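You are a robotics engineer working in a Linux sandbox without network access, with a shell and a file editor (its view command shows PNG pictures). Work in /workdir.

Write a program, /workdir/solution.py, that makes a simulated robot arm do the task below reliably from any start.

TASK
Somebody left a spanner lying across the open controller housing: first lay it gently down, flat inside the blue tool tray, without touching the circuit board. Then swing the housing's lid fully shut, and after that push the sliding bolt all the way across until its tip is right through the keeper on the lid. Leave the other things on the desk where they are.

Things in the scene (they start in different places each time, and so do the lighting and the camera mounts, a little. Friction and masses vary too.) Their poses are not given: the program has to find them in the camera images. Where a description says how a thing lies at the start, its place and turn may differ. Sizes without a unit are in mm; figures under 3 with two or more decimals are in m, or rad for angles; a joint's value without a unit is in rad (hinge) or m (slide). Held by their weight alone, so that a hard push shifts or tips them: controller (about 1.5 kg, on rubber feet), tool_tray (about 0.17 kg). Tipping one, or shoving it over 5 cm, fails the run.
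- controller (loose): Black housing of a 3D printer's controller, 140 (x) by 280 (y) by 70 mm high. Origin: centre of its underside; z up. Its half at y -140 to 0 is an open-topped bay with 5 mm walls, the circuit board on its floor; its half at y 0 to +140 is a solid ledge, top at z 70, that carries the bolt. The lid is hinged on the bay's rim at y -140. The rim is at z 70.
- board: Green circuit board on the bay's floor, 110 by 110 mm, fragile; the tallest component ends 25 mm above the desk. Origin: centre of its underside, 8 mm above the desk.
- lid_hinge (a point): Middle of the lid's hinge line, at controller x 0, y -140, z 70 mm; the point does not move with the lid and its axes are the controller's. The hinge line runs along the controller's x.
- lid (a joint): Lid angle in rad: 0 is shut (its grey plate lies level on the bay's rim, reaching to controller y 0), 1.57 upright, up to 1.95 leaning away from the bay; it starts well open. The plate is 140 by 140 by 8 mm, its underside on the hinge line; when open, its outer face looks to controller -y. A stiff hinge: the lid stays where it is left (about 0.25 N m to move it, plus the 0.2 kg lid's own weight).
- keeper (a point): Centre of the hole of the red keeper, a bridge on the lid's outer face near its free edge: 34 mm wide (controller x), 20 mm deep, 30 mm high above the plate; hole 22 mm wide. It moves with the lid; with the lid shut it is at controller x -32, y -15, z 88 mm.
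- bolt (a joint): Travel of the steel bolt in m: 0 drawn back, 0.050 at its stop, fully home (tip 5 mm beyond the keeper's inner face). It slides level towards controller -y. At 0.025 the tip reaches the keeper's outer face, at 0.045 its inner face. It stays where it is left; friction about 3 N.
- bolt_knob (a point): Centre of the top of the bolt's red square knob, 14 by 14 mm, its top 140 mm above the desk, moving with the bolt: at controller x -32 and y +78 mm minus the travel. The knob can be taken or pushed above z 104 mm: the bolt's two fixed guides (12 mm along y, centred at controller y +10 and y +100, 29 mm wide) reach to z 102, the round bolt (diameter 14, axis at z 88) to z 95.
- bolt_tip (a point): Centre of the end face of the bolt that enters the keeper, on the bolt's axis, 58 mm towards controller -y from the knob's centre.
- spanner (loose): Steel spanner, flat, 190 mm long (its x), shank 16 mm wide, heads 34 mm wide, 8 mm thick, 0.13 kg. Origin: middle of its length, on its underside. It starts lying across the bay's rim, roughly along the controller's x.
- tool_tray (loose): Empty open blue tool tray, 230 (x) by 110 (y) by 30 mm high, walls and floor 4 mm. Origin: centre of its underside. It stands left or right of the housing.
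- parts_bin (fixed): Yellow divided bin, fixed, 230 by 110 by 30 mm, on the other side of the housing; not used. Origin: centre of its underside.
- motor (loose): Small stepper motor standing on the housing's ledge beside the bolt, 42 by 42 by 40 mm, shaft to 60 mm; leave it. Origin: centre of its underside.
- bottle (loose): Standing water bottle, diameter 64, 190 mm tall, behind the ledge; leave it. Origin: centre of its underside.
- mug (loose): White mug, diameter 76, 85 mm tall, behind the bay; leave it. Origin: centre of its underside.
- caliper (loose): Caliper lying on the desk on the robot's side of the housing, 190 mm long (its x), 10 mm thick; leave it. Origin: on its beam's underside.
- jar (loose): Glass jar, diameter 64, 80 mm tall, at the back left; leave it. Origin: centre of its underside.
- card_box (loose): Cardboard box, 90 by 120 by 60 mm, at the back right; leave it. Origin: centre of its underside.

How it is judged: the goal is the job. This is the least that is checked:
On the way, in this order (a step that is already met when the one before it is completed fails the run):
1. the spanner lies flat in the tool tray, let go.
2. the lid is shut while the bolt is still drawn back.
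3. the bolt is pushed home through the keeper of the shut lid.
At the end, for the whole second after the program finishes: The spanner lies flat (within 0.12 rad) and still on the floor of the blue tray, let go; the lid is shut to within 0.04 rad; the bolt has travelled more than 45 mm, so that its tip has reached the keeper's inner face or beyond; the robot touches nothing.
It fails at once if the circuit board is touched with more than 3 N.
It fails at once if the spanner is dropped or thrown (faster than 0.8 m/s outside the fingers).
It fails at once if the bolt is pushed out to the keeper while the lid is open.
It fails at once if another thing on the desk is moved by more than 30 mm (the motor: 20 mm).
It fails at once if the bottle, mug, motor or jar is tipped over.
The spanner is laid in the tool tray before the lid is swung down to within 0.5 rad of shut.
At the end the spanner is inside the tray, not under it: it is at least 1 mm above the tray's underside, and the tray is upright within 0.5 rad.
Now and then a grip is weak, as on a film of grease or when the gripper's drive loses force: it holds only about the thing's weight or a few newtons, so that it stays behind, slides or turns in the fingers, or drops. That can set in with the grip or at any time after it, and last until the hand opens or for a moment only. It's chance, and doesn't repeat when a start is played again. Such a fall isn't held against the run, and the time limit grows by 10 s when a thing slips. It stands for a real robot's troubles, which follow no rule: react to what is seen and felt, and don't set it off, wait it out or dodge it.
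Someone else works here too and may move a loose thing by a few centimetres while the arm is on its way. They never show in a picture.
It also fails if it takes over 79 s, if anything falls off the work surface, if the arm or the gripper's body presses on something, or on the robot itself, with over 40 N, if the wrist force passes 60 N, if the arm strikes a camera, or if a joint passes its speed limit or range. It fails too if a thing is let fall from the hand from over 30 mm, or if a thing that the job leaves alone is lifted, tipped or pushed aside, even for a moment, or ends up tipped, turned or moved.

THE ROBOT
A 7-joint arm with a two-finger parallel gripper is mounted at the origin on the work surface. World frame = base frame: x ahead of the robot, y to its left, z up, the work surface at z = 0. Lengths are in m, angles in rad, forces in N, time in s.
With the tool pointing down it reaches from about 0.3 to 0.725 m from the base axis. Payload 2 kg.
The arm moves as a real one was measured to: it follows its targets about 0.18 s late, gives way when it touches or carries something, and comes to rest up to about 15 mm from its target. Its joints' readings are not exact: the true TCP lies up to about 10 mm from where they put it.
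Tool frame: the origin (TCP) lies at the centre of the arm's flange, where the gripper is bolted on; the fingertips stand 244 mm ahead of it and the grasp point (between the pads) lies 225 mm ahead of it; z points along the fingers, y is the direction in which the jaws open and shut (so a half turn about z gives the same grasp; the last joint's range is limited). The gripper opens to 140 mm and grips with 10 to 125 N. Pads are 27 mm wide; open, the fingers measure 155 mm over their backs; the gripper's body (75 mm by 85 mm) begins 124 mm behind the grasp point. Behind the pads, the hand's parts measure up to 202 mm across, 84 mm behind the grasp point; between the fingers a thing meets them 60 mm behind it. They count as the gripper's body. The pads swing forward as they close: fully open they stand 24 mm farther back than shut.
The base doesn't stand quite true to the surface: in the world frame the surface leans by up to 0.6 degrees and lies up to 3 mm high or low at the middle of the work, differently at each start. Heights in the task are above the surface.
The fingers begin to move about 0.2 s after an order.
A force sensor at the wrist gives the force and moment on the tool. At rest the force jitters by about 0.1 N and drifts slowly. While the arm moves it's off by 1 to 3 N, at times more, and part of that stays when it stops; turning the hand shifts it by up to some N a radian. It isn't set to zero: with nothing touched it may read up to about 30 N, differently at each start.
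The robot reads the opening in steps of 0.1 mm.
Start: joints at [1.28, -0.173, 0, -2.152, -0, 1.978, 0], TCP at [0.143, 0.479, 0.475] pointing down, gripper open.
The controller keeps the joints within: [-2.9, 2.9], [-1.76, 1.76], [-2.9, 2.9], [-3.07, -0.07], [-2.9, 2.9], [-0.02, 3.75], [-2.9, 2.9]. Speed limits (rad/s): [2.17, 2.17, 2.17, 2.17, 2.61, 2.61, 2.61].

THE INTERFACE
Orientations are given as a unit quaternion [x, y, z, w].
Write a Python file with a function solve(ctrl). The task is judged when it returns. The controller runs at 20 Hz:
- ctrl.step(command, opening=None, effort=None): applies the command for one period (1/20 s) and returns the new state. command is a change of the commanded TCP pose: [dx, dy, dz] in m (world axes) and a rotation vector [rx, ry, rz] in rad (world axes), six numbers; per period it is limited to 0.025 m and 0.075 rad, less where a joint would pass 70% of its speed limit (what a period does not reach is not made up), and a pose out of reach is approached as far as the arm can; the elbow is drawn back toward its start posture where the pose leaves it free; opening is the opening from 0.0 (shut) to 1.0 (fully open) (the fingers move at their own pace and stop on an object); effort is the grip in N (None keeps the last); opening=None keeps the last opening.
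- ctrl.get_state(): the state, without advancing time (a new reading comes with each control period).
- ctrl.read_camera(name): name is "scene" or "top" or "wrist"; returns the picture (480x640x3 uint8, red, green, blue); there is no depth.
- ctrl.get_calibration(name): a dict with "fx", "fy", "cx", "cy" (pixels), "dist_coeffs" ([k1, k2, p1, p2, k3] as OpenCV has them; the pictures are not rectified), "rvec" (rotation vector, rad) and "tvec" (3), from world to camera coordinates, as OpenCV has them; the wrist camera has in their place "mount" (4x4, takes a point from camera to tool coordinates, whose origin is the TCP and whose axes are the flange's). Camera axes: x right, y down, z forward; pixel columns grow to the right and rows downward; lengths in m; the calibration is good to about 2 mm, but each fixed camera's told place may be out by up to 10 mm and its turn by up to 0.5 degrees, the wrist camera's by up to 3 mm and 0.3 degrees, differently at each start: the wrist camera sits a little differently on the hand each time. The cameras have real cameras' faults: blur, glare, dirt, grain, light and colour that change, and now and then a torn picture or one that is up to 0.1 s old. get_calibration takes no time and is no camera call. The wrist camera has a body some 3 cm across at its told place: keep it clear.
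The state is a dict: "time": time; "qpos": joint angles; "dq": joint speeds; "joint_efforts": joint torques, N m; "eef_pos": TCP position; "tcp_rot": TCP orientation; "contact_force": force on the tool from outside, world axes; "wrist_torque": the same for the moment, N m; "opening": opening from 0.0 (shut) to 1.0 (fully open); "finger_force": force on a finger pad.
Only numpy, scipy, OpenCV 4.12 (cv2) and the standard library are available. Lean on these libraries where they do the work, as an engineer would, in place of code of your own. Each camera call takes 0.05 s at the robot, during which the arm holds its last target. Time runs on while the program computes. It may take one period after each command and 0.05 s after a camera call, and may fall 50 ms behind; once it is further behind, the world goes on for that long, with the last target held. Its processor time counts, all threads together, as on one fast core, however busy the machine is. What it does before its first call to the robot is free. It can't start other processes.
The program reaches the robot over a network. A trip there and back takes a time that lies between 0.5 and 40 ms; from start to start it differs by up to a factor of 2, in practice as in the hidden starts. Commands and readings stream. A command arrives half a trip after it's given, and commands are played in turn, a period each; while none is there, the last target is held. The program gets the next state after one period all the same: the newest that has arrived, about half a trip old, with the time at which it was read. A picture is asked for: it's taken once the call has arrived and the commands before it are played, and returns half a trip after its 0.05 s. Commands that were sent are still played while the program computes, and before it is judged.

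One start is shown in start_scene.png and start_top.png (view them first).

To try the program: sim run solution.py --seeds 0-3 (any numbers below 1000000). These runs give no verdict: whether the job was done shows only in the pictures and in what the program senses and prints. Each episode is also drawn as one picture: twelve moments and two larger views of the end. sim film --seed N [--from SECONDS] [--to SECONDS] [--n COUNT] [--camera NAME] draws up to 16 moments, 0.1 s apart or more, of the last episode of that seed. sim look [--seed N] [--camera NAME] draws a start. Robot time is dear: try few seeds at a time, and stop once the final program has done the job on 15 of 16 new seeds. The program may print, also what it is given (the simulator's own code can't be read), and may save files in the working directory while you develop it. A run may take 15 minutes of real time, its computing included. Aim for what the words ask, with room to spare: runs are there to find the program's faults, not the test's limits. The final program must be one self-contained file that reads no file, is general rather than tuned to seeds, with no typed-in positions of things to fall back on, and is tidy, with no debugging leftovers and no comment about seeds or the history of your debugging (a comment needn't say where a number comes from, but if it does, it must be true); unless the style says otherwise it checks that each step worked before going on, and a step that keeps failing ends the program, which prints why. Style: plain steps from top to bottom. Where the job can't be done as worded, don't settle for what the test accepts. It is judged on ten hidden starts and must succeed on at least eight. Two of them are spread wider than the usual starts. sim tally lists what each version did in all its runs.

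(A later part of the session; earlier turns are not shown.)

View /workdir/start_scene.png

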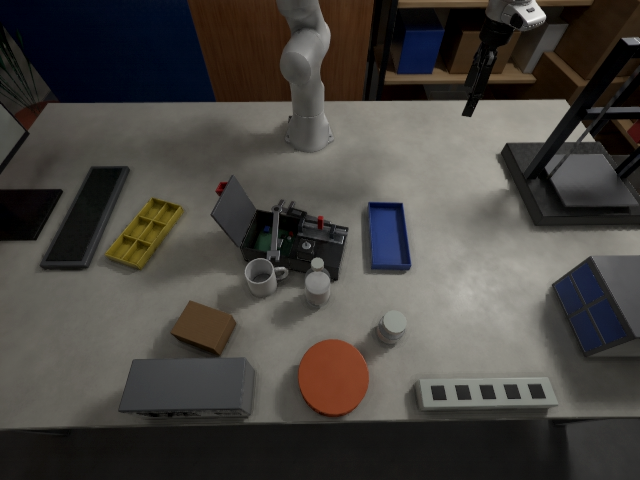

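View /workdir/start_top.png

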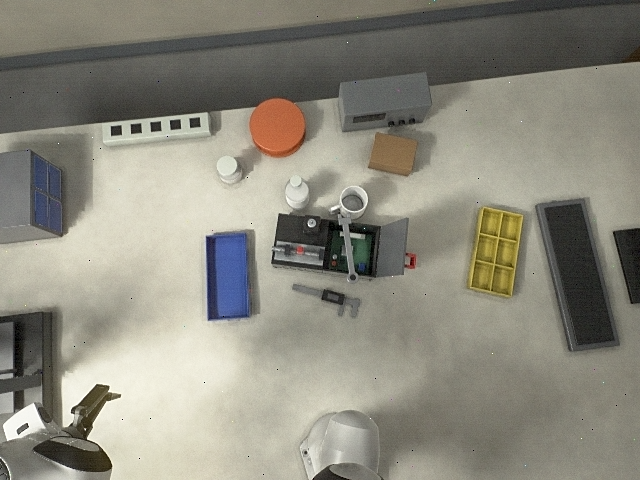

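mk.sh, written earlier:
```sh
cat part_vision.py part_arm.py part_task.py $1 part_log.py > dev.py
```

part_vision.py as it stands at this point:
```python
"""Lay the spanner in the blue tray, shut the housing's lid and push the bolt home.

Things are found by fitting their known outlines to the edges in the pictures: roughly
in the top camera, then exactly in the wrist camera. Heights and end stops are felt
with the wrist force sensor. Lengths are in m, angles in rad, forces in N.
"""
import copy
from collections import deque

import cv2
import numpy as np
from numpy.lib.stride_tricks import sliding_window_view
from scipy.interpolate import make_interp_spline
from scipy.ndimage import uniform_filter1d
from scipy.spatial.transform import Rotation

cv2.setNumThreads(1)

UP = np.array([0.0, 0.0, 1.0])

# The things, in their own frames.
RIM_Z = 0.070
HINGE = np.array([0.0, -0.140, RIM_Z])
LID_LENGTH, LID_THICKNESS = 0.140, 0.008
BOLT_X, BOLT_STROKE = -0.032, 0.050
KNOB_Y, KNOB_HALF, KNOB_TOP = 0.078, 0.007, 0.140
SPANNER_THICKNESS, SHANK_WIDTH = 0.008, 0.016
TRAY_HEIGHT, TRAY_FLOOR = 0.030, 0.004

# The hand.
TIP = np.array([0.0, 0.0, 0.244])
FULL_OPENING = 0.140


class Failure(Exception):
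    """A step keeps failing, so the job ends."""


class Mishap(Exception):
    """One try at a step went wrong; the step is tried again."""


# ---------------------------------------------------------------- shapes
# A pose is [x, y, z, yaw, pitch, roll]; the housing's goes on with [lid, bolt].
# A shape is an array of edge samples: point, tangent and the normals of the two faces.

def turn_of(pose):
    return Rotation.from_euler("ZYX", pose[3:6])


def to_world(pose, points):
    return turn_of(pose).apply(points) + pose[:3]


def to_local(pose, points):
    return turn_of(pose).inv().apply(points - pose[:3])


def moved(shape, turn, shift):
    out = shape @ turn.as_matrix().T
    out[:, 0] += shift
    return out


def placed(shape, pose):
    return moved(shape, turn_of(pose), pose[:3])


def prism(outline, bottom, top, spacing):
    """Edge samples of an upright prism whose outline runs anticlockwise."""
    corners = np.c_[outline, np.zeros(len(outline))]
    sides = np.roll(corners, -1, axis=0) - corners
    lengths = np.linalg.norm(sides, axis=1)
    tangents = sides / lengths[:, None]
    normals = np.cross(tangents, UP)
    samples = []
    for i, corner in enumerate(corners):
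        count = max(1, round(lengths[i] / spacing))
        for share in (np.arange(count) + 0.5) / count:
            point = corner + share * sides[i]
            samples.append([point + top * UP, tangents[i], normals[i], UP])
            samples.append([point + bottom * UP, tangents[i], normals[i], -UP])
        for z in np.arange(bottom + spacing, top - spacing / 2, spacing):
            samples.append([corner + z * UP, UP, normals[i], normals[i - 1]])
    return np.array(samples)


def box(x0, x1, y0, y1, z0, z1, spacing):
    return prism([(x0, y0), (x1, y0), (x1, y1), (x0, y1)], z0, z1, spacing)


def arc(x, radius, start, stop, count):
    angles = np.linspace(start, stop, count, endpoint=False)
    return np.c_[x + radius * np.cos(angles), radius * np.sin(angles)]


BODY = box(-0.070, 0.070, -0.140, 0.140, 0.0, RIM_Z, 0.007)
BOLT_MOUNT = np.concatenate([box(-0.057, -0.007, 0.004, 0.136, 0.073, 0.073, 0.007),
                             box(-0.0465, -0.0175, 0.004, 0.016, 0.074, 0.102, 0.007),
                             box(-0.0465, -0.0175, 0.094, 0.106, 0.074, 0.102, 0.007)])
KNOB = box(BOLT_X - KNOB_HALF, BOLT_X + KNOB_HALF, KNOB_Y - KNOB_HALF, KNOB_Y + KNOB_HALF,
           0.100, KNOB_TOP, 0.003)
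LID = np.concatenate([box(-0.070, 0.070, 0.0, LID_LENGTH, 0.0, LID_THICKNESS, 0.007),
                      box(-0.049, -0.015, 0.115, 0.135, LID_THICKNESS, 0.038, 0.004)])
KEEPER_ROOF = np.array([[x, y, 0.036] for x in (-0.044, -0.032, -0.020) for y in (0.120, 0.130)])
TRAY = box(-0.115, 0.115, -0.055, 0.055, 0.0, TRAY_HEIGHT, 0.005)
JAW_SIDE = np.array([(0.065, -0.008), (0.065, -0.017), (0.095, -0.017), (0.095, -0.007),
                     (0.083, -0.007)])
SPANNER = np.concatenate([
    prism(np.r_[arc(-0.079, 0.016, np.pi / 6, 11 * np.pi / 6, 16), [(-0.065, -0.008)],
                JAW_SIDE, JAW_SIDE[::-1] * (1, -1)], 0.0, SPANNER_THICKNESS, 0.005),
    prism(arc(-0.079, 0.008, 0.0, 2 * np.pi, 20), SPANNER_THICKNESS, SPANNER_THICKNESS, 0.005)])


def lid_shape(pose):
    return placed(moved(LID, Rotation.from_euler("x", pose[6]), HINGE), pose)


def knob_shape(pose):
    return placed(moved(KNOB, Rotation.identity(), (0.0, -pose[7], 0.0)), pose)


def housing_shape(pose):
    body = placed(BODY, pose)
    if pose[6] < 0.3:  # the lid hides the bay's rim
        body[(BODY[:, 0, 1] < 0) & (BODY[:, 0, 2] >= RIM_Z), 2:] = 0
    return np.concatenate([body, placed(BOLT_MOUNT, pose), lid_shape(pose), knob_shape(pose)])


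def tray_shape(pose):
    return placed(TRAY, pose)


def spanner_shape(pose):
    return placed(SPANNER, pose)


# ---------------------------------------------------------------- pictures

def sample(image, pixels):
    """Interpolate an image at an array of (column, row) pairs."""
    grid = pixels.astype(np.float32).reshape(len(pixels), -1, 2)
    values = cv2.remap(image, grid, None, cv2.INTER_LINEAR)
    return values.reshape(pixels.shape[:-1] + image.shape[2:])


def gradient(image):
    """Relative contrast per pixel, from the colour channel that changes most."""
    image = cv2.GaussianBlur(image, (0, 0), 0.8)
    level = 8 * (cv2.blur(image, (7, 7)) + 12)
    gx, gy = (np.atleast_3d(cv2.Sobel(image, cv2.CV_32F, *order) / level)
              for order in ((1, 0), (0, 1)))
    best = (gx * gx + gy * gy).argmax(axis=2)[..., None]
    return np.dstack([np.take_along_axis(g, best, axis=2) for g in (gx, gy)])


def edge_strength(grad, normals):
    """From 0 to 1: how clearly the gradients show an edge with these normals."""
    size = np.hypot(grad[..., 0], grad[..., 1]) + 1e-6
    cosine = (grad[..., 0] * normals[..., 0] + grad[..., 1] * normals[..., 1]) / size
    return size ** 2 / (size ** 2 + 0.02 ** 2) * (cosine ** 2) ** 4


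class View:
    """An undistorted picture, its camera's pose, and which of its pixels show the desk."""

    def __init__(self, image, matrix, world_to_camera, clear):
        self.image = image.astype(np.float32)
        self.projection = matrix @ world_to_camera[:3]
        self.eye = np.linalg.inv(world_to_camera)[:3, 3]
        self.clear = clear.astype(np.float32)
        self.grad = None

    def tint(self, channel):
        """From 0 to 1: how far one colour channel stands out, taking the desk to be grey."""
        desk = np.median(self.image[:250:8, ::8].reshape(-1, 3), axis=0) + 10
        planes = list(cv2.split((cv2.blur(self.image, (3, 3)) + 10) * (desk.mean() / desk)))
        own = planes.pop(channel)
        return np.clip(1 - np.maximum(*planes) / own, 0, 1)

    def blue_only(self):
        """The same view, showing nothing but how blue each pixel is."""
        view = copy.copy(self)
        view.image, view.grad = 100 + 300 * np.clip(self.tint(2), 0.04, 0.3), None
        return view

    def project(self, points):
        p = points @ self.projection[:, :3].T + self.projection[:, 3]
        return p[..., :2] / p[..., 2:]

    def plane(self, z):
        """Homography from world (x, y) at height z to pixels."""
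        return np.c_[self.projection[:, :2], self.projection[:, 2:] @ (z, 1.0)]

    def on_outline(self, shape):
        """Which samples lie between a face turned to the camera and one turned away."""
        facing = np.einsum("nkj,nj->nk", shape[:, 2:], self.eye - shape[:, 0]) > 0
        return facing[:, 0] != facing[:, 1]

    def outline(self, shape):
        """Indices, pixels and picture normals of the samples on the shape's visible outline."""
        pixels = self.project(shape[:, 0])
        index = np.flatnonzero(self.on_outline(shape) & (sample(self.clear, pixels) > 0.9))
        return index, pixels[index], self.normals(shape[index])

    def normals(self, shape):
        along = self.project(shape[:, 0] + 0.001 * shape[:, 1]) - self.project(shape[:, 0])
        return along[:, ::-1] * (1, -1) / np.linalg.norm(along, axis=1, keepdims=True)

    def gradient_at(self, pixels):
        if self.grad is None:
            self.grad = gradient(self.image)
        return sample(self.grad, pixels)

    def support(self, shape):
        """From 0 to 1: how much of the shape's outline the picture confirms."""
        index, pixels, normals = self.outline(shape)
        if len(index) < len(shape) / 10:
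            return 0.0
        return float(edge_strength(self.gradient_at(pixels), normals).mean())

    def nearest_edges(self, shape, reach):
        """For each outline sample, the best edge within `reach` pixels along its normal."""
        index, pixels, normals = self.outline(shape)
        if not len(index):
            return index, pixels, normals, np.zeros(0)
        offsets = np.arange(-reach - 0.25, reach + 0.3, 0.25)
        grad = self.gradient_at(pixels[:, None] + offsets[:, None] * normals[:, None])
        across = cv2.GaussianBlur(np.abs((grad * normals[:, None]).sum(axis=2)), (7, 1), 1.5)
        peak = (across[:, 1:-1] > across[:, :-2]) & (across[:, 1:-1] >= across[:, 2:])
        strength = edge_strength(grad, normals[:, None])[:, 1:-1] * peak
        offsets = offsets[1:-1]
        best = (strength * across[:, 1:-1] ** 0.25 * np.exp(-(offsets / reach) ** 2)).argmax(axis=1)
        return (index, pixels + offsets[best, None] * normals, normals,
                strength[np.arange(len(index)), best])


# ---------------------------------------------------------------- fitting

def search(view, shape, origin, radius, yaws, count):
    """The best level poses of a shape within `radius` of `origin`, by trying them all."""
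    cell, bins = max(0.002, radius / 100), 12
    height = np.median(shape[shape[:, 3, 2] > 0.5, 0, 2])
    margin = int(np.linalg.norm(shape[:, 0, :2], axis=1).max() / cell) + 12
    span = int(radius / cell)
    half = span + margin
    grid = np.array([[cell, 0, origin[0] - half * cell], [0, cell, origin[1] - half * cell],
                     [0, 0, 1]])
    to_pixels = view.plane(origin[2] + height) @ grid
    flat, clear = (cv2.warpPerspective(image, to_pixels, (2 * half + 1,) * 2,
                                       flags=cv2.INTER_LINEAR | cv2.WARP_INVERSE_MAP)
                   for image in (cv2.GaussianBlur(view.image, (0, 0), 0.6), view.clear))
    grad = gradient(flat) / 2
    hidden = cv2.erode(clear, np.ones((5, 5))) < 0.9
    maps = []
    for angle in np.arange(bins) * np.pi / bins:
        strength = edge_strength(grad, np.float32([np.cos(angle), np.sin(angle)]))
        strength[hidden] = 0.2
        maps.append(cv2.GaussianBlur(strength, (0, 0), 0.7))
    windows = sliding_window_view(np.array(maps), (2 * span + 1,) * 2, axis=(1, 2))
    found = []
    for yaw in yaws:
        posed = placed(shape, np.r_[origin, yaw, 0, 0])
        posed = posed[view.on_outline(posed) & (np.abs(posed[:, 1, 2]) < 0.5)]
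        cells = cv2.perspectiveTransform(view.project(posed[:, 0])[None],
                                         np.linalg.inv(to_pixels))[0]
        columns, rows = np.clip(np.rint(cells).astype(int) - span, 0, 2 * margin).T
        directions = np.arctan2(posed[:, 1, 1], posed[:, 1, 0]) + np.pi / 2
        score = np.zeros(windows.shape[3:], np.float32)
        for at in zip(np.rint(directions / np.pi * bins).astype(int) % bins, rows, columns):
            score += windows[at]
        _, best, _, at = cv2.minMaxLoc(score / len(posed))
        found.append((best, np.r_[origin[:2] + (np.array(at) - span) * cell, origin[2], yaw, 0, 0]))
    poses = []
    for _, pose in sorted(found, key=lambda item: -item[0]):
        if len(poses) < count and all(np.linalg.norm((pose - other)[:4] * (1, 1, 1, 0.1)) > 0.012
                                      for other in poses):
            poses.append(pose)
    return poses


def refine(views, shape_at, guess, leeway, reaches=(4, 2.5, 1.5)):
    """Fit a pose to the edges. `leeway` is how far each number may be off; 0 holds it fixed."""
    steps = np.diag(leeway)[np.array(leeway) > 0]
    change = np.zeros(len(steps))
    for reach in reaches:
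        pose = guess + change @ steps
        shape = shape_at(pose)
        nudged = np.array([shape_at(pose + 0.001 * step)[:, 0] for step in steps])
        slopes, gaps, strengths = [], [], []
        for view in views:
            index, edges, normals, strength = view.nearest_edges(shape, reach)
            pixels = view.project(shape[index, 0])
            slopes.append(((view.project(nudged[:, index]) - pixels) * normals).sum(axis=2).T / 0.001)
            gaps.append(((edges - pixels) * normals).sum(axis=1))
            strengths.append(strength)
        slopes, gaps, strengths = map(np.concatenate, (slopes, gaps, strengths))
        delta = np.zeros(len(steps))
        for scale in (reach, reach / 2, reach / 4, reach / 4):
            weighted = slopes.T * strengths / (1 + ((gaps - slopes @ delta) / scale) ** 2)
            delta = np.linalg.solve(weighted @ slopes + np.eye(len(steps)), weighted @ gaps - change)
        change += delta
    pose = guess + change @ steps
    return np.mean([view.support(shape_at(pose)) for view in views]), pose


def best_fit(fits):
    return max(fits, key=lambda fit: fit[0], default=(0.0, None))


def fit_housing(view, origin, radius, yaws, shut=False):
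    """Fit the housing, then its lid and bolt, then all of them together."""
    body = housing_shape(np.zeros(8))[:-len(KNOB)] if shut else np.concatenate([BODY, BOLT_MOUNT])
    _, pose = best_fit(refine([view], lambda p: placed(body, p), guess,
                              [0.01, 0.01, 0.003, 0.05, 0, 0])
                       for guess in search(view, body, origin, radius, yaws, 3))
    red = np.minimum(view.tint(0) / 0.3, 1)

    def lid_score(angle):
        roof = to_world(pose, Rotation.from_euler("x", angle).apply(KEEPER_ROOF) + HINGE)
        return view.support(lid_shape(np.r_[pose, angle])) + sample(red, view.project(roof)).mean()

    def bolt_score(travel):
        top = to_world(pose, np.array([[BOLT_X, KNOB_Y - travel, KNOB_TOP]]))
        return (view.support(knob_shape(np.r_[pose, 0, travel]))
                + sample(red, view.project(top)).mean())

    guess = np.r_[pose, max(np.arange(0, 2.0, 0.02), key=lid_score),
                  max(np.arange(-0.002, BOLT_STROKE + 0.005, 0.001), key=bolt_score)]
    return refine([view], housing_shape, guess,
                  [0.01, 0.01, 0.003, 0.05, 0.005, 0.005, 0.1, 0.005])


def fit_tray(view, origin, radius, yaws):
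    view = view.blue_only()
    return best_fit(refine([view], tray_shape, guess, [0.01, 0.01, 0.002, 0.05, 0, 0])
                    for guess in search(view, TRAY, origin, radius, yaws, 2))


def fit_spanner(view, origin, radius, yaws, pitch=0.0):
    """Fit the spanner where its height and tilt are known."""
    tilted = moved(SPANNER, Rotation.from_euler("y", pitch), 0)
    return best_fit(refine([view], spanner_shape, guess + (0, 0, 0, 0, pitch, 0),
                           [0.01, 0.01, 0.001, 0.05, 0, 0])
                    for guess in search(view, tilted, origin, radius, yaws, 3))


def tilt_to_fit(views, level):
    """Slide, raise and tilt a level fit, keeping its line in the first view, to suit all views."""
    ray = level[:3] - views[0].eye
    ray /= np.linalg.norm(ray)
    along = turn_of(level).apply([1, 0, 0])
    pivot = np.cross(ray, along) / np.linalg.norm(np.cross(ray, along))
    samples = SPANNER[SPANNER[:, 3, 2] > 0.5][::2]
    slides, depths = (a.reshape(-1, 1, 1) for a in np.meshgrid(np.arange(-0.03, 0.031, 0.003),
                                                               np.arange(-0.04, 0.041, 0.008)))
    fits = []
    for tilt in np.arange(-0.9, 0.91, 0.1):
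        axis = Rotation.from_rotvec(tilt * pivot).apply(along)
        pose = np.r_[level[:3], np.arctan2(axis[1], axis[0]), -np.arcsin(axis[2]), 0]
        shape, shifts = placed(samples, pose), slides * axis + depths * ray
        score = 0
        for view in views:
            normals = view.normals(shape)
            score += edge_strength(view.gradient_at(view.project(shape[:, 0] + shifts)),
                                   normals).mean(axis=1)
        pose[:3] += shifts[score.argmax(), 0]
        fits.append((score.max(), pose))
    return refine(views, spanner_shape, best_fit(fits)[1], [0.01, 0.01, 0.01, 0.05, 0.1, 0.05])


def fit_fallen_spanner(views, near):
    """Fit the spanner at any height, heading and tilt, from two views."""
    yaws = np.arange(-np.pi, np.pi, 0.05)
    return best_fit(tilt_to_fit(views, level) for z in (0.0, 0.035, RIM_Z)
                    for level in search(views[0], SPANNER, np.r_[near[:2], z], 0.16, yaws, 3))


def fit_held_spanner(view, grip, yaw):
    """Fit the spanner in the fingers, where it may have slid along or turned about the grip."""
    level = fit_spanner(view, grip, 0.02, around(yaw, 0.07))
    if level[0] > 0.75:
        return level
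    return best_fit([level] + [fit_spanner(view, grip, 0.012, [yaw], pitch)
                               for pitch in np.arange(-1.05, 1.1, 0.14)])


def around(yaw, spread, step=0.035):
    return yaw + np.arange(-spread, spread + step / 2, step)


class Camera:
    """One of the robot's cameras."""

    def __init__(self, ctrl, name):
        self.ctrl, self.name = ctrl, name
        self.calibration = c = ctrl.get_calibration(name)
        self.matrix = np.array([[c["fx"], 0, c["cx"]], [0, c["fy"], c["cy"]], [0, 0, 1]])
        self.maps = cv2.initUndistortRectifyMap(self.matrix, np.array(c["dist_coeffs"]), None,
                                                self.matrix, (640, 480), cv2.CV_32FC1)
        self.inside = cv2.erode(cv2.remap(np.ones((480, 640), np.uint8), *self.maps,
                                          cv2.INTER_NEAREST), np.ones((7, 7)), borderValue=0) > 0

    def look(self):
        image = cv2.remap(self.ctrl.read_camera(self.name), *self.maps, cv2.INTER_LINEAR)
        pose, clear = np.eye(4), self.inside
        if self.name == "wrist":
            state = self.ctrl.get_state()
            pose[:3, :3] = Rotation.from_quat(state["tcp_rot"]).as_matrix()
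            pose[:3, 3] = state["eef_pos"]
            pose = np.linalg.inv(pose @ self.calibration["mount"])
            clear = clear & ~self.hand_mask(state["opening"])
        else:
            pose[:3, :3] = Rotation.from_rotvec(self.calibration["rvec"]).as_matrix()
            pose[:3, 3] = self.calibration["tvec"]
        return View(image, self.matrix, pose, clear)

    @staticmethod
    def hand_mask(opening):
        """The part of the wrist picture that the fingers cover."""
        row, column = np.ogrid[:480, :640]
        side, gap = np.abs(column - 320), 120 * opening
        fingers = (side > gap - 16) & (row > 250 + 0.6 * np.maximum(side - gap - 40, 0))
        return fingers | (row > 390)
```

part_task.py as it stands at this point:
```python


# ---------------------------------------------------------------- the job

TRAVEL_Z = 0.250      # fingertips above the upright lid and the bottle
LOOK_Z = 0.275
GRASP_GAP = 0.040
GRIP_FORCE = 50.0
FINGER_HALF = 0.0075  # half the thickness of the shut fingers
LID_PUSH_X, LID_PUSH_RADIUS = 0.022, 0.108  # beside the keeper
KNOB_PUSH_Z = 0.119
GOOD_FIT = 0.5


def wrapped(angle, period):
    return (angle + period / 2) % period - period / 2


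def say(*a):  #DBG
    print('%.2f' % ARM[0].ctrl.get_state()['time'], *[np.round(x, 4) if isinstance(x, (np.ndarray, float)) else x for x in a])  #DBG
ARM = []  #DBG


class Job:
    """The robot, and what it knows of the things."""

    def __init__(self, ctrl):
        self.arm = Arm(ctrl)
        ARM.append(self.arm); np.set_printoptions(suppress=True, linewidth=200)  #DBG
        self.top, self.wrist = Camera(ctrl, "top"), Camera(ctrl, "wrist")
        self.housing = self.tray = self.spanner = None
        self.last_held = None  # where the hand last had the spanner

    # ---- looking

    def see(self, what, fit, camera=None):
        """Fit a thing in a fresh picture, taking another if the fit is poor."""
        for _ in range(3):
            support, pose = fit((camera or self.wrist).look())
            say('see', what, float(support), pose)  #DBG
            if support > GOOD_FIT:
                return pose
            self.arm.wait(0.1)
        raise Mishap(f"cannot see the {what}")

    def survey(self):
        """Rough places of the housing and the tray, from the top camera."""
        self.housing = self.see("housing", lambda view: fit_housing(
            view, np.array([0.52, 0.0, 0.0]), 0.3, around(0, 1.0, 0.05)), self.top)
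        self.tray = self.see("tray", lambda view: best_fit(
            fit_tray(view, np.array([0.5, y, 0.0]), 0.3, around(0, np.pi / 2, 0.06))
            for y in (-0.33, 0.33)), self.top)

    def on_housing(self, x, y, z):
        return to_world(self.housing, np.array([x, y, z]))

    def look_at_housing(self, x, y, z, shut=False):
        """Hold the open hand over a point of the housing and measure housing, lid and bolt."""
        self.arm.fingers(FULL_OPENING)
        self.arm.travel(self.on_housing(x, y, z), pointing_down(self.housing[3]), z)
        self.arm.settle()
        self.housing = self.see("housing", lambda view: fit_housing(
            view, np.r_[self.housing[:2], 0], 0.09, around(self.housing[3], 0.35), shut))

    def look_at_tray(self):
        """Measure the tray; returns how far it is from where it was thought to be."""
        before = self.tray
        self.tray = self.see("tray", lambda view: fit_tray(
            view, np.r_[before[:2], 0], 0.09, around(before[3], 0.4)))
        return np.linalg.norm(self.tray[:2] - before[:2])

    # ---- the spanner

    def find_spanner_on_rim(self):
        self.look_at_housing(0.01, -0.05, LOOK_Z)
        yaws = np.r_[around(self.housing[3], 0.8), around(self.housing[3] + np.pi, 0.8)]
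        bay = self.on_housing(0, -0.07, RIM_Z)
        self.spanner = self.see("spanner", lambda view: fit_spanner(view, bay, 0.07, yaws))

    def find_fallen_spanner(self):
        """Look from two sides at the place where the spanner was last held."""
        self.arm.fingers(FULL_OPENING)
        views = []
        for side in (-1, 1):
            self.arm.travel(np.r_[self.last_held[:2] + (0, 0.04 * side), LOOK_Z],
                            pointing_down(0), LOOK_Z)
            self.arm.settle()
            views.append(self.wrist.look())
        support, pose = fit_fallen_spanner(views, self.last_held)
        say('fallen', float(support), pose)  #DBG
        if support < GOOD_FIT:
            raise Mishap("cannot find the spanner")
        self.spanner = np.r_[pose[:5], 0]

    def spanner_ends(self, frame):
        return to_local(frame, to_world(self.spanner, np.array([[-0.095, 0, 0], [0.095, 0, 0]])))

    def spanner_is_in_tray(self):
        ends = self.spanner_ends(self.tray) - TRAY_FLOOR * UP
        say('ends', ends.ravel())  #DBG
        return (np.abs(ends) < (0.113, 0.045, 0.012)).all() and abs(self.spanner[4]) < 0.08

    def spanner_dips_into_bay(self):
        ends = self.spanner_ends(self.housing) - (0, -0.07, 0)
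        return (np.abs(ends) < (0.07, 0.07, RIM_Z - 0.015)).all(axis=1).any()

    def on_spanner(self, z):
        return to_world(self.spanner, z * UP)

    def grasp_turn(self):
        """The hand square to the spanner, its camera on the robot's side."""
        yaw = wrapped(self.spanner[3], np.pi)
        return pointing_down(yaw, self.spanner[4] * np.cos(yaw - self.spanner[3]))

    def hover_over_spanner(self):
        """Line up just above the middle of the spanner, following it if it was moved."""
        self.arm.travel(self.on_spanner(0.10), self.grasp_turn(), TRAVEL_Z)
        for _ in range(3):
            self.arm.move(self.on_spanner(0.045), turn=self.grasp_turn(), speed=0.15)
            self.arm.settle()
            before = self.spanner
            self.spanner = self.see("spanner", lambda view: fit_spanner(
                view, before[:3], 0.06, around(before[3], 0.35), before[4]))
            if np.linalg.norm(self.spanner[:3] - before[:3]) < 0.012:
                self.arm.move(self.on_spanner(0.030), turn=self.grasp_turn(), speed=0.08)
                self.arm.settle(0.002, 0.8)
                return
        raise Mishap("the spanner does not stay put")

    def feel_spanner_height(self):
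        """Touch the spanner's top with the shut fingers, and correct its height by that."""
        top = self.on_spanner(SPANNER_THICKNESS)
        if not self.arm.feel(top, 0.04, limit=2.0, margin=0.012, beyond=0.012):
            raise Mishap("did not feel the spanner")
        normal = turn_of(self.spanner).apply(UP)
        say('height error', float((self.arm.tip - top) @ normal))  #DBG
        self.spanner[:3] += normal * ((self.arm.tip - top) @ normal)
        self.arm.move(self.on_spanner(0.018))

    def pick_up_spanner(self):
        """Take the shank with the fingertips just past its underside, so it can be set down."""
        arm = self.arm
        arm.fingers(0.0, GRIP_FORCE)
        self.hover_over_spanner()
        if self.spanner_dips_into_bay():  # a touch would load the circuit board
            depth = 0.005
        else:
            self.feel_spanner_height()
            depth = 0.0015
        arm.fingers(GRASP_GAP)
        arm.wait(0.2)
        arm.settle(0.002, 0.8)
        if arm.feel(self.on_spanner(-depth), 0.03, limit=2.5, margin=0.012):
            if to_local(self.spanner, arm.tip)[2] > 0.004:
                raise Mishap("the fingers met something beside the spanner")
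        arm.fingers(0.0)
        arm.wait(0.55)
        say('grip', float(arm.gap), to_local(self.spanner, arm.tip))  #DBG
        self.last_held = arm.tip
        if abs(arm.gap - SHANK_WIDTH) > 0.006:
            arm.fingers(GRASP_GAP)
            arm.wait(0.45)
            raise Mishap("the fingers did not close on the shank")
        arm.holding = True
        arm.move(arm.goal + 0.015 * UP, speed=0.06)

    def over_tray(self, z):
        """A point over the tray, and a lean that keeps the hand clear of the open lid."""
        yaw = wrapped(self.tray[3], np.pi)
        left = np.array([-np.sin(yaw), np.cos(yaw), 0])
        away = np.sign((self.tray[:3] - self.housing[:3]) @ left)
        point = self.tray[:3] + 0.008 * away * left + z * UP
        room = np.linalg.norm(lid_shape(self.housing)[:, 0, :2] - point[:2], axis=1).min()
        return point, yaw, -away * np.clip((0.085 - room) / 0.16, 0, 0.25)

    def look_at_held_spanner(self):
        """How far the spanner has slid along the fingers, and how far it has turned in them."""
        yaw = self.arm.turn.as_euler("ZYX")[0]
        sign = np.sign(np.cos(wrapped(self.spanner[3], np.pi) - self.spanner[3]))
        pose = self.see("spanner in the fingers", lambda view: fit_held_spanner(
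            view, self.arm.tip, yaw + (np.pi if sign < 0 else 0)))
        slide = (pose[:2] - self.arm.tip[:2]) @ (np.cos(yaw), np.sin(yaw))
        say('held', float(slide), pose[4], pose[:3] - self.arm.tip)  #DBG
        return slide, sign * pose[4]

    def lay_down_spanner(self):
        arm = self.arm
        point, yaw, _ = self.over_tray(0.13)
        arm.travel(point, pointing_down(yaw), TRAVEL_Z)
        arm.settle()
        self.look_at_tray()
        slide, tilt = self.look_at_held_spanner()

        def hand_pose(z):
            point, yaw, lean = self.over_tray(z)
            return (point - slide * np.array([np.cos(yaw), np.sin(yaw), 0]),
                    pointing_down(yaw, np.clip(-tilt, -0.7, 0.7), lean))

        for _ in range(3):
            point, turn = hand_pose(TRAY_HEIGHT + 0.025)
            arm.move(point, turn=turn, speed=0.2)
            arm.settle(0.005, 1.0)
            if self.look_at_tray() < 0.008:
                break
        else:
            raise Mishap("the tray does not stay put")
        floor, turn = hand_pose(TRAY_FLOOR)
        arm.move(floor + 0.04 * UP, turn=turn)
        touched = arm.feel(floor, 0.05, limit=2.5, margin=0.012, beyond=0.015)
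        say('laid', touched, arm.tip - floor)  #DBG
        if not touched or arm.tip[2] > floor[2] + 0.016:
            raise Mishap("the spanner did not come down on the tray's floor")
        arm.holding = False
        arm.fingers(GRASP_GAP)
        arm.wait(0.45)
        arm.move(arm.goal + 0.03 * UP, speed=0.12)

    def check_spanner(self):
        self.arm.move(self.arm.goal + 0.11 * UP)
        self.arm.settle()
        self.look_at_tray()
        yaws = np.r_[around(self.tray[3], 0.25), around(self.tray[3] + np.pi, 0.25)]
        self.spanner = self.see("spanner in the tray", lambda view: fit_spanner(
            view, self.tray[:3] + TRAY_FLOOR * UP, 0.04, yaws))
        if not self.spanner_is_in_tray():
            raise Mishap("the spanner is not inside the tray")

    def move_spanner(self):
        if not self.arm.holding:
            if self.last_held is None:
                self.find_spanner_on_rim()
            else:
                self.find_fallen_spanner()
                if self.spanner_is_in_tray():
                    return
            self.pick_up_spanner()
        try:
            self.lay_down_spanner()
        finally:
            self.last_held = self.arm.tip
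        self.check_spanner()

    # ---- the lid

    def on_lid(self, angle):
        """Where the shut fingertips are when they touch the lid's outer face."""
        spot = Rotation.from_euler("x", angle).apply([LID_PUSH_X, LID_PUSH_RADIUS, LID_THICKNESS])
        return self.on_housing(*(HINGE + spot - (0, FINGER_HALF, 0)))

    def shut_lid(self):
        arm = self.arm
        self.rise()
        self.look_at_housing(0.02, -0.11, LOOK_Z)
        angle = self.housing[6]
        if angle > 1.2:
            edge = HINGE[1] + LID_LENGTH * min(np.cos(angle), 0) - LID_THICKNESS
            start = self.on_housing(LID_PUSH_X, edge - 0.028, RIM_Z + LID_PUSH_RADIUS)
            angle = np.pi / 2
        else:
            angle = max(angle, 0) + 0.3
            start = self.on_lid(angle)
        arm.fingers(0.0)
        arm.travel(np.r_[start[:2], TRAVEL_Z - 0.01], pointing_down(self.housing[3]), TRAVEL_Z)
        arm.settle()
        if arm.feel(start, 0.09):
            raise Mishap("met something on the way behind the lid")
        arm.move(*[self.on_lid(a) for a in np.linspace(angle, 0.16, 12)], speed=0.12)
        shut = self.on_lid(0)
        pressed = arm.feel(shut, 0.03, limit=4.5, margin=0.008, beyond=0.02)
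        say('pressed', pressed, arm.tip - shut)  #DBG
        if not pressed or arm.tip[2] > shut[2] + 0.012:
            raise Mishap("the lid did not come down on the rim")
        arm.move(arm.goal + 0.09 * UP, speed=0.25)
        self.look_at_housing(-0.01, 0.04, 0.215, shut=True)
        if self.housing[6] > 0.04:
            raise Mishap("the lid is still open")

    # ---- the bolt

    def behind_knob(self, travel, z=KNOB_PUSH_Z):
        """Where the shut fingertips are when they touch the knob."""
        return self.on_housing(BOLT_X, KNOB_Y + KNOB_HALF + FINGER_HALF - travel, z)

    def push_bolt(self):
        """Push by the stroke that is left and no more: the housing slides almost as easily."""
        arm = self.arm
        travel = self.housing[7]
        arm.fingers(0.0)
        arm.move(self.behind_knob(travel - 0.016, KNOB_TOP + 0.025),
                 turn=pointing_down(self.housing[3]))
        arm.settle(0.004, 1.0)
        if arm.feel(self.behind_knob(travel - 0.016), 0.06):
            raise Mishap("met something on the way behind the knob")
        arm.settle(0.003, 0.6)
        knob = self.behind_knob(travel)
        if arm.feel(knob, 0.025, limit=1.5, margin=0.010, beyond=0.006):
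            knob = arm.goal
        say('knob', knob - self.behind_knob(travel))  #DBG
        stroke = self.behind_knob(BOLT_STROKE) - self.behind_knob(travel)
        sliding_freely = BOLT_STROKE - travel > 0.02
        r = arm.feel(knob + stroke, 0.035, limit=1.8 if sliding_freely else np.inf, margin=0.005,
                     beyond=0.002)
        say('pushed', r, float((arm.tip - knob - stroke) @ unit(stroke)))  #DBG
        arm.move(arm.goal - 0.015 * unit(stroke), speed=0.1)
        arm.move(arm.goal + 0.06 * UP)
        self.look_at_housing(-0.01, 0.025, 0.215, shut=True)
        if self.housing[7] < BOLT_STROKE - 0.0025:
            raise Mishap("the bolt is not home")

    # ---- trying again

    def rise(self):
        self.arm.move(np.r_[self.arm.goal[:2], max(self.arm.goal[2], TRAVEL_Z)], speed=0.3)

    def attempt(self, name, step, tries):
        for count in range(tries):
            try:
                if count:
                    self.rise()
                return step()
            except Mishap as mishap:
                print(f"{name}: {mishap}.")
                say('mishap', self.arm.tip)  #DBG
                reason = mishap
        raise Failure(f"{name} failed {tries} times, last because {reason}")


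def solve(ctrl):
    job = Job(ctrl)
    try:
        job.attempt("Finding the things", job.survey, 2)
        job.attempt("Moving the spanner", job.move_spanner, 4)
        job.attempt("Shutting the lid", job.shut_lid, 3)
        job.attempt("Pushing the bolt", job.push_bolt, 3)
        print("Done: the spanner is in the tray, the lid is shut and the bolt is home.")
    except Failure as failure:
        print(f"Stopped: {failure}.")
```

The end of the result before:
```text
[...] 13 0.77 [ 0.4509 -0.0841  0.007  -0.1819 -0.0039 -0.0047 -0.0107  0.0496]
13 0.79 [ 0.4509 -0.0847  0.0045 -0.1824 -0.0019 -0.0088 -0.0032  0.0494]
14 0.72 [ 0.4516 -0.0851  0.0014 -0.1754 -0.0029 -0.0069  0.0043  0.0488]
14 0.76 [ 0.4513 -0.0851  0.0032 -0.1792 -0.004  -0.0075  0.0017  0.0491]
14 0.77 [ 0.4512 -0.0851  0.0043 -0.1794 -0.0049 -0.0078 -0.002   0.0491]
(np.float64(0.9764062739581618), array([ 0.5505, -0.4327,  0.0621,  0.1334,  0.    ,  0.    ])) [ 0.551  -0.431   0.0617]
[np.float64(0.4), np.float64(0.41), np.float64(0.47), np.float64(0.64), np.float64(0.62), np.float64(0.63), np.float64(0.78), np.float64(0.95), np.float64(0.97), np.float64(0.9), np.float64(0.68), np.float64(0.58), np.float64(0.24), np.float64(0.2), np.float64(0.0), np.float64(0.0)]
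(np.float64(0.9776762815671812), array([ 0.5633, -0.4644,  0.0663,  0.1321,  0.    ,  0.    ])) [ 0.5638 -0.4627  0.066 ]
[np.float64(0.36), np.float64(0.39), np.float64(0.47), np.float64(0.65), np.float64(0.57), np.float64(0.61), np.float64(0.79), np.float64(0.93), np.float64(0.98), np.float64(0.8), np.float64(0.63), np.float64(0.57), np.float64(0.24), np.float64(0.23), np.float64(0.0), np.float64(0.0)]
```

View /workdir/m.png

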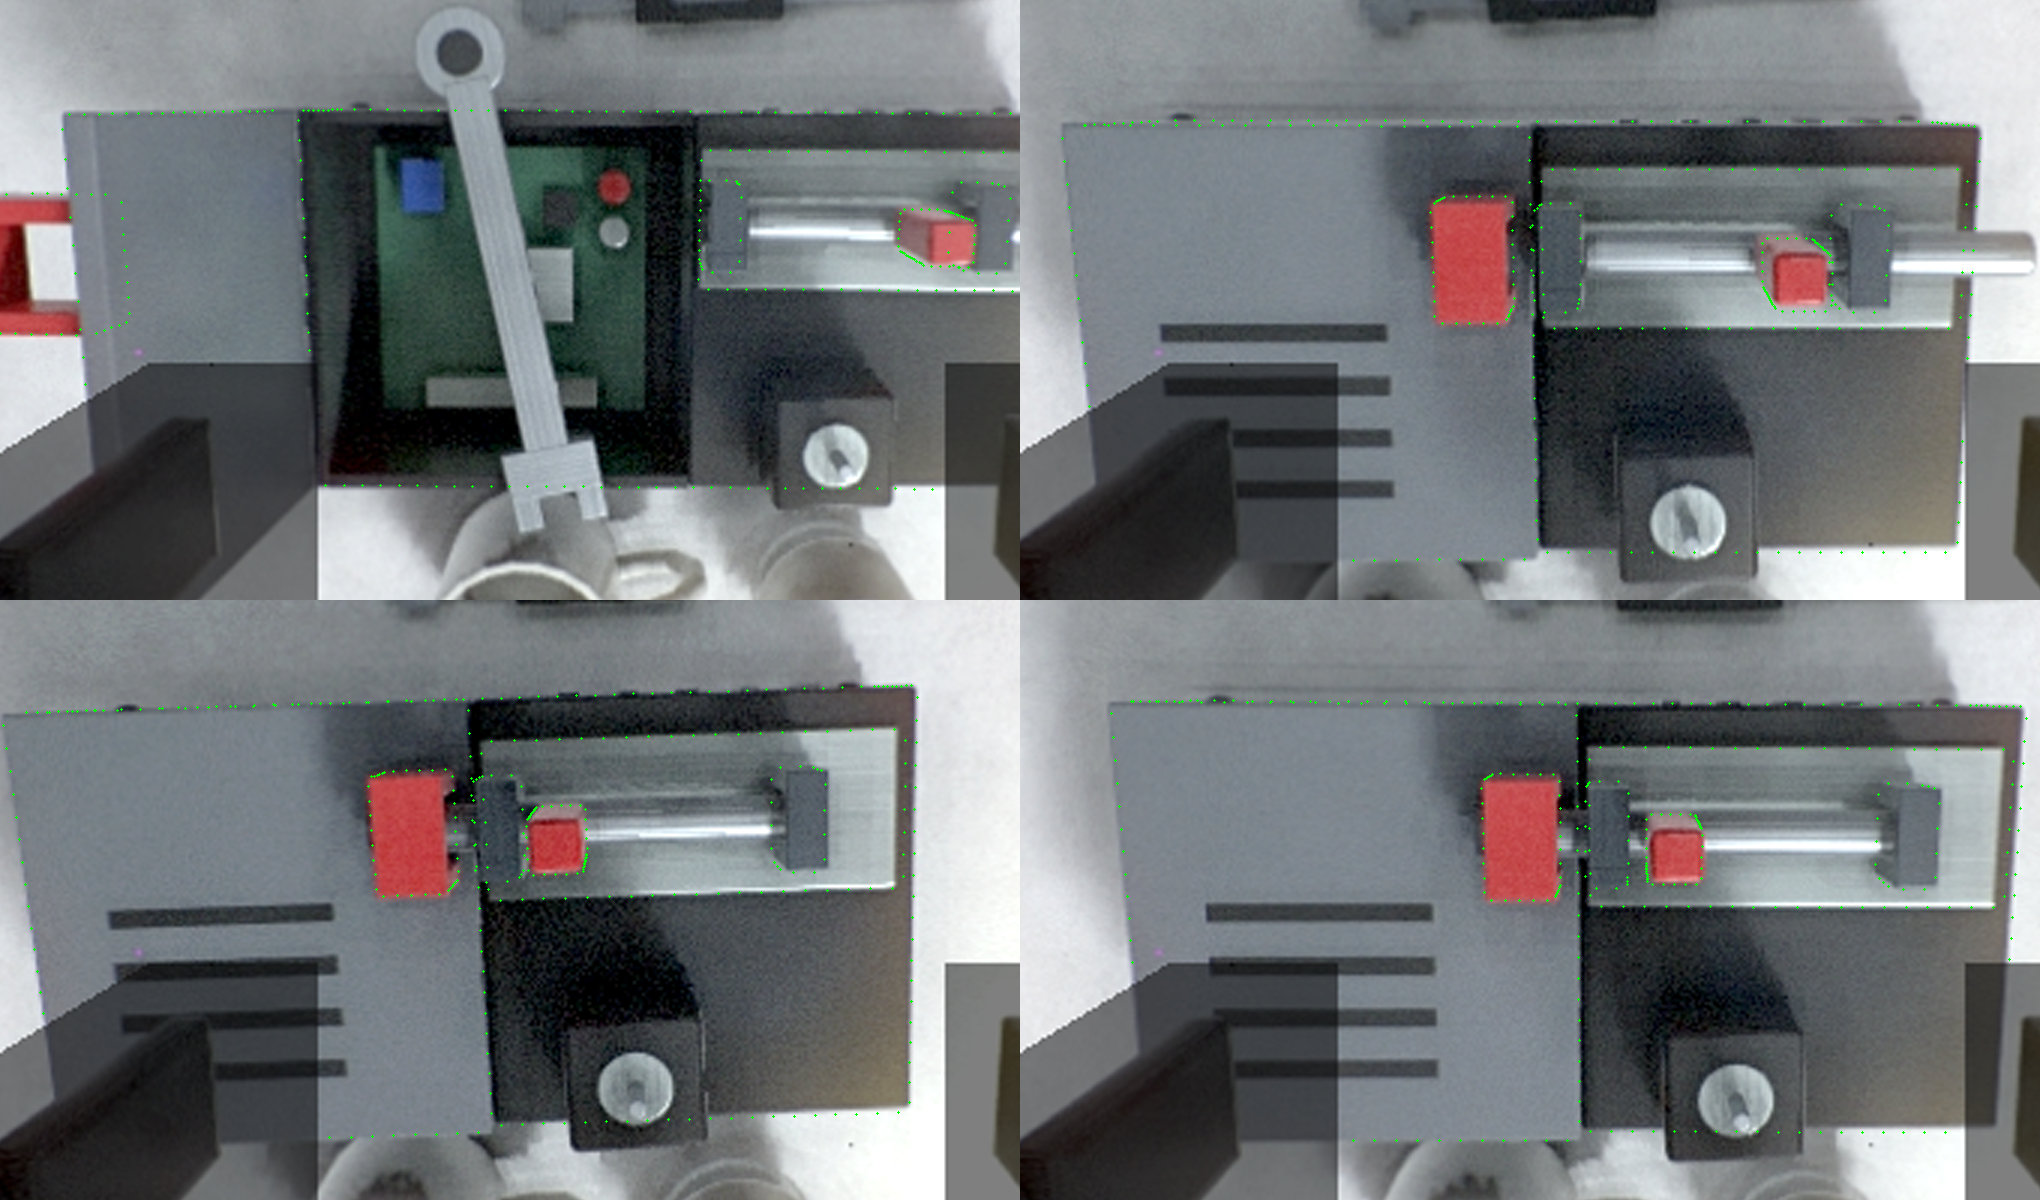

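```bash
cd /workdir; python3 - <<'E'
s=open('part_vision.py').read()
s=s.replace('''    if level[0] > 0.75:
        return level
    return best_fit([level] + [fit_spanner(view, grip, 0.012, [yaw], pitch)
                               for pitch in np.arange(-1.05, 1.1, 0.14)])
''','''    if level[0] > 0.88:
        return level
    turned = best_fit(fit_spanner(view, grip, 0.012, [yaw], pitch)
                      for pitch in np.arange(-1.05, 1.1, 0.14))
    return turned if turned[0] > level[0] + 0.1 else level
''')
open('part_vision.py','w').write(s)
E
sed -i 's/BOLT_STROKE - 0.0025/BOLT_STROKE - 0.003/' part_task.py; sh mk.sh; sim run dev.py --seeds 4,6,3 2>&1 || sim run dev.py --seeds 3-4
```

```text
seed 4: ran (40.52 s, 0.87 s of it while the program computed)
  peaks (forces smoothed over 0.04 s; joint_speed as a share of its limit): {'wrist_N': 9.71, 'joint_speed': 0.33}
  printed:
    0.18 see housing 0.7128 [ 0.6244 -0.0856 -0.0059 -0.2391  0.0048  0.      1.6981  0.0056]
    0.46 see tray 0.7513 [ 0.4426  0.36   -0.0009  0.0933  0.      0.    ]
    4.26 see housing 0.8128 [ 0.6359 -0.0993  0.001  -0.2411 -0.0037 -0.0038  1.6983  0.0049]
    4.39 see spanner 0.809 [ 0.6131 -0.1656  0.0715 -0.0532  0.      0.    ]
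    6.26 see spanner 0.9387 [ 0.6148 -0.1603  0.0716 -0.0348  0.      0.    ]
    7.76 height error 0.0059
    10.46 grip 0.0126 [ 0.0011 -0.0003 -0.0004]
    14.57 see tray 0.8747 [0.4557 0.354  0.005  0.0977 0.     0.    ]
    14.62 see spanner in the fingers 0.943 [0.4428 0.3713 0.1263 0.1003 0.     0.    ]
    14.62 held 0.0002 0.0 [ 0.0002  0.     -0.0002]
    15.64 see tray 0.9715 [0.4541 0.3568 0.0038 0.1044 0.     0.    ]
    17.24 laid True [ 0.0008 -0.0002  0.0035]
    19.51 see tray 0.9681 [0.4559 0.3535 0.005  0.099  0.     0.    ]
    19.57 see spanner in the tray 0.9292 [0.457  0.3615 0.0094 0.1022 0.     0.    ]
    19.57 ends [-0.0931  0.0076  0.0004  0.0969  0.0082  0.0004]
    23.35 see housing 0.8246 [ 0.635  -0.0992 -0.0025 -0.2435 -0.0031 -0.0077  1.7005  0.0212]
    29.10 pressed True [ 0.0002 -0.0005  0.0094]
    31.58 see housing 0.7934 [ 0.6382 -0.0969  0.0008 -0.2404 -0.0092 -0.0052  0.0014  0.006 ]
    35.08 knob [ 0.0006  0.0025 -0.0001]
    36.68 pushed True -0.0016
    39.22 see housing 0.801 [ 0.6376 -0.0974  0.0024 -0.2397 -0.0081 -0.0071 -0.0072  0.0483]
    Done: the spanner is in the tray, the lid is shut and the bolt is home.
    log 7
seed 6: ran (41.99 s, 0.92 s of it while the program computed)
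  peaks (forces smoothed over 0.04 s; joint_speed as a share of its limit): {'wrist_N': 7.4, 'joint_speed': 0.35}
  printed:
    0.25 see housing 0.7563 [ 0.4715 -0.138  -0.0058  0.3318 -0.0013  0.0001  1.7257  0.012 ]
    0.52 see tray 0.9039 [0.4633 0.3951 0.0009 0.1451 0.     0.    ]
    4.13 see housing 0.7967 [ 0.4751 -0.1462  0.0052  0.3189  0.0056 -0.0032  1.7092  0.0114]
    4.25 see spanner 0.7695 [ 0.4934 -0.203   0.0756  0.4072  0.      0.    ]
    6.11 see spanner 0.8383 [ 0.4941 -0.1959  0.0757  0.429   0.      0.    ]
    8.21 height error 0.0008
    10.96 grip 0.0126 [ 0.0021 -0.0022 -0.    ]
    15.17 see tray 0.8401 [0.4787 0.3954 0.0069 0.1299 0.     0.    ]
    15.23 see spanner in the fingers 0.9354 [0.4625 0.407  0.1284 0.1497 0.     0.    ]
    15.23 held -0.0003 0.0 [-0.0003  0.0004  0.0004]
    16.25 see tray 0.9576 [0.4768 0.3992 0.0081 0.1411 0.     0.    ]
    18.20 laid True [0.0014 0.0008 0.0003]
    20.22 see tray 0.962 [0.4772 0.3955 0.009  0.1362 0.     0.    ]
    20.27 see spanner in the tray 0.9017 [0.4791 0.4059 0.0136 0.1321 0.     0.    ]
    20.27 ends [-0.0917  0.0104  0.0006  0.0983  0.0096  0.0006]
    24.34 see housing 0.8493 [ 0.4732 -0.1455  0.0024  0.318   0.0064 -0.0057  1.711   0.0118]
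    30.09 pressed True [-0.0008  0.0002  0.004 ]
    32.37 see housing 0.7669 [ 0.4766 -0.144   0.0081  0.3201  0.0024 -0.0086 -0.0164  0.0124]
    36.02 knob [-0.0005  0.0016 -0.0001]
    38.42 pushed True -0.0014
    40.69 see housing 0.7944 [ 0.4758 -0.1443  0.009   0.3214  0.0002 -0.0093 -0.0121  0.0487]
    Done: the spanner is in the tray, the lid is shut and the bolt is home.
    log 9
seed 3: ran (40.16 s, 0.92 s of it while the program computed)
  peaks (forces smoothed over 0.04 s; joint_speed as a share of its limit): {'wrist_N': 7.51, 'joint_speed': 0.28}; upsets: ['tool_tray was moved 25 mm at 5.6 s']
  printed:
    0.22 see housing 0.6903 [ 0.5207 -0.0821 -0.0018  0.2632 -0.0017  0.0006  1.7784  0.0079]
    0.50 see tray 0.8927 [ 0.4519 -0.405   0.0008  0.0115  0.      0.    ]
    4.07 see housing 0.7965 [ 0.5244 -0.0881 -0.0016  0.2557 -0.0075 -0.0048  1.8191  0.0069]
    4.20 see spanner 0.84 [ 0.5451 -0.147   0.069   0.5099  0.      0.    ]
    6.01 see spanner 0.9509 [ 0.5455 -0.1397  0.069   0.5211  0.      0.    ]
    7.86 height error 0.0024
    10.56 grip 0.0126 [ 0.0017 -0.0018  0.0001]
    14.07 see tray 0.9726 [ 0.4389 -0.3856  0.0001  0.0204  0.      0.    ]
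    14.12 see spanner in the fingers 0.9852 [ 0.4524 -0.4105  0.1305  0.0188  0.      0.    ]
    14.12 held -0.0006 0.0 [-0.0006  0.0012 -0.0001]
    15.43 see tray 0.9752 [ 0.4405 -0.3833 -0.      0.025   0.      0.    ]
    17.33 laid True [ 0.0002 -0.0002 -0.0001]
    19.65 see tray 0.9723 [ 0.4389 -0.3861  0.0005  0.0211  0.      0.    ]
    19.71 see spanner in the tray 0.9457 [ 0.4381 -0.3947  0.0051  0.0194  0.      0.    ]
    19.71 ends [-0.0959 -0.0084  0.0006  0.0941 -0.0088  0.0006]
    22.47 see housing 0.8117 [ 0.5239 -0.0868 -0.0007  0.2554 -0.0071 -0.0074  1.8123  0.0095]
    28.32 pressed True [-0.0007  0.0008  0.0017]
    30.65 see housing 0.7895 [ 0.5265 -0.0853 -0.0005  0.2644 -0.0095 -0.0063 -0.0154  0.008 ]
    34.10 knob [-0.001   0.0037 -0.0002]
    36.60 pushed True -0.0015
    38.86 see housing 0.8227 [ 0.5263 -0.0847  0.0003  0.2685 -0.0087 -0.0051 -0.0154  0.0482]
    Done: the spanner is in the tray, the lid is shut and the bolt is home.
    log 8
seed 3 drawn, picture: /workdir/pics/film_13_3.png
seed 4 drawn, picture: /workdir/pics/film_13_4.png
seed 6 drawn, picture: /workdir/pics/film_13_6.png
3 run
```

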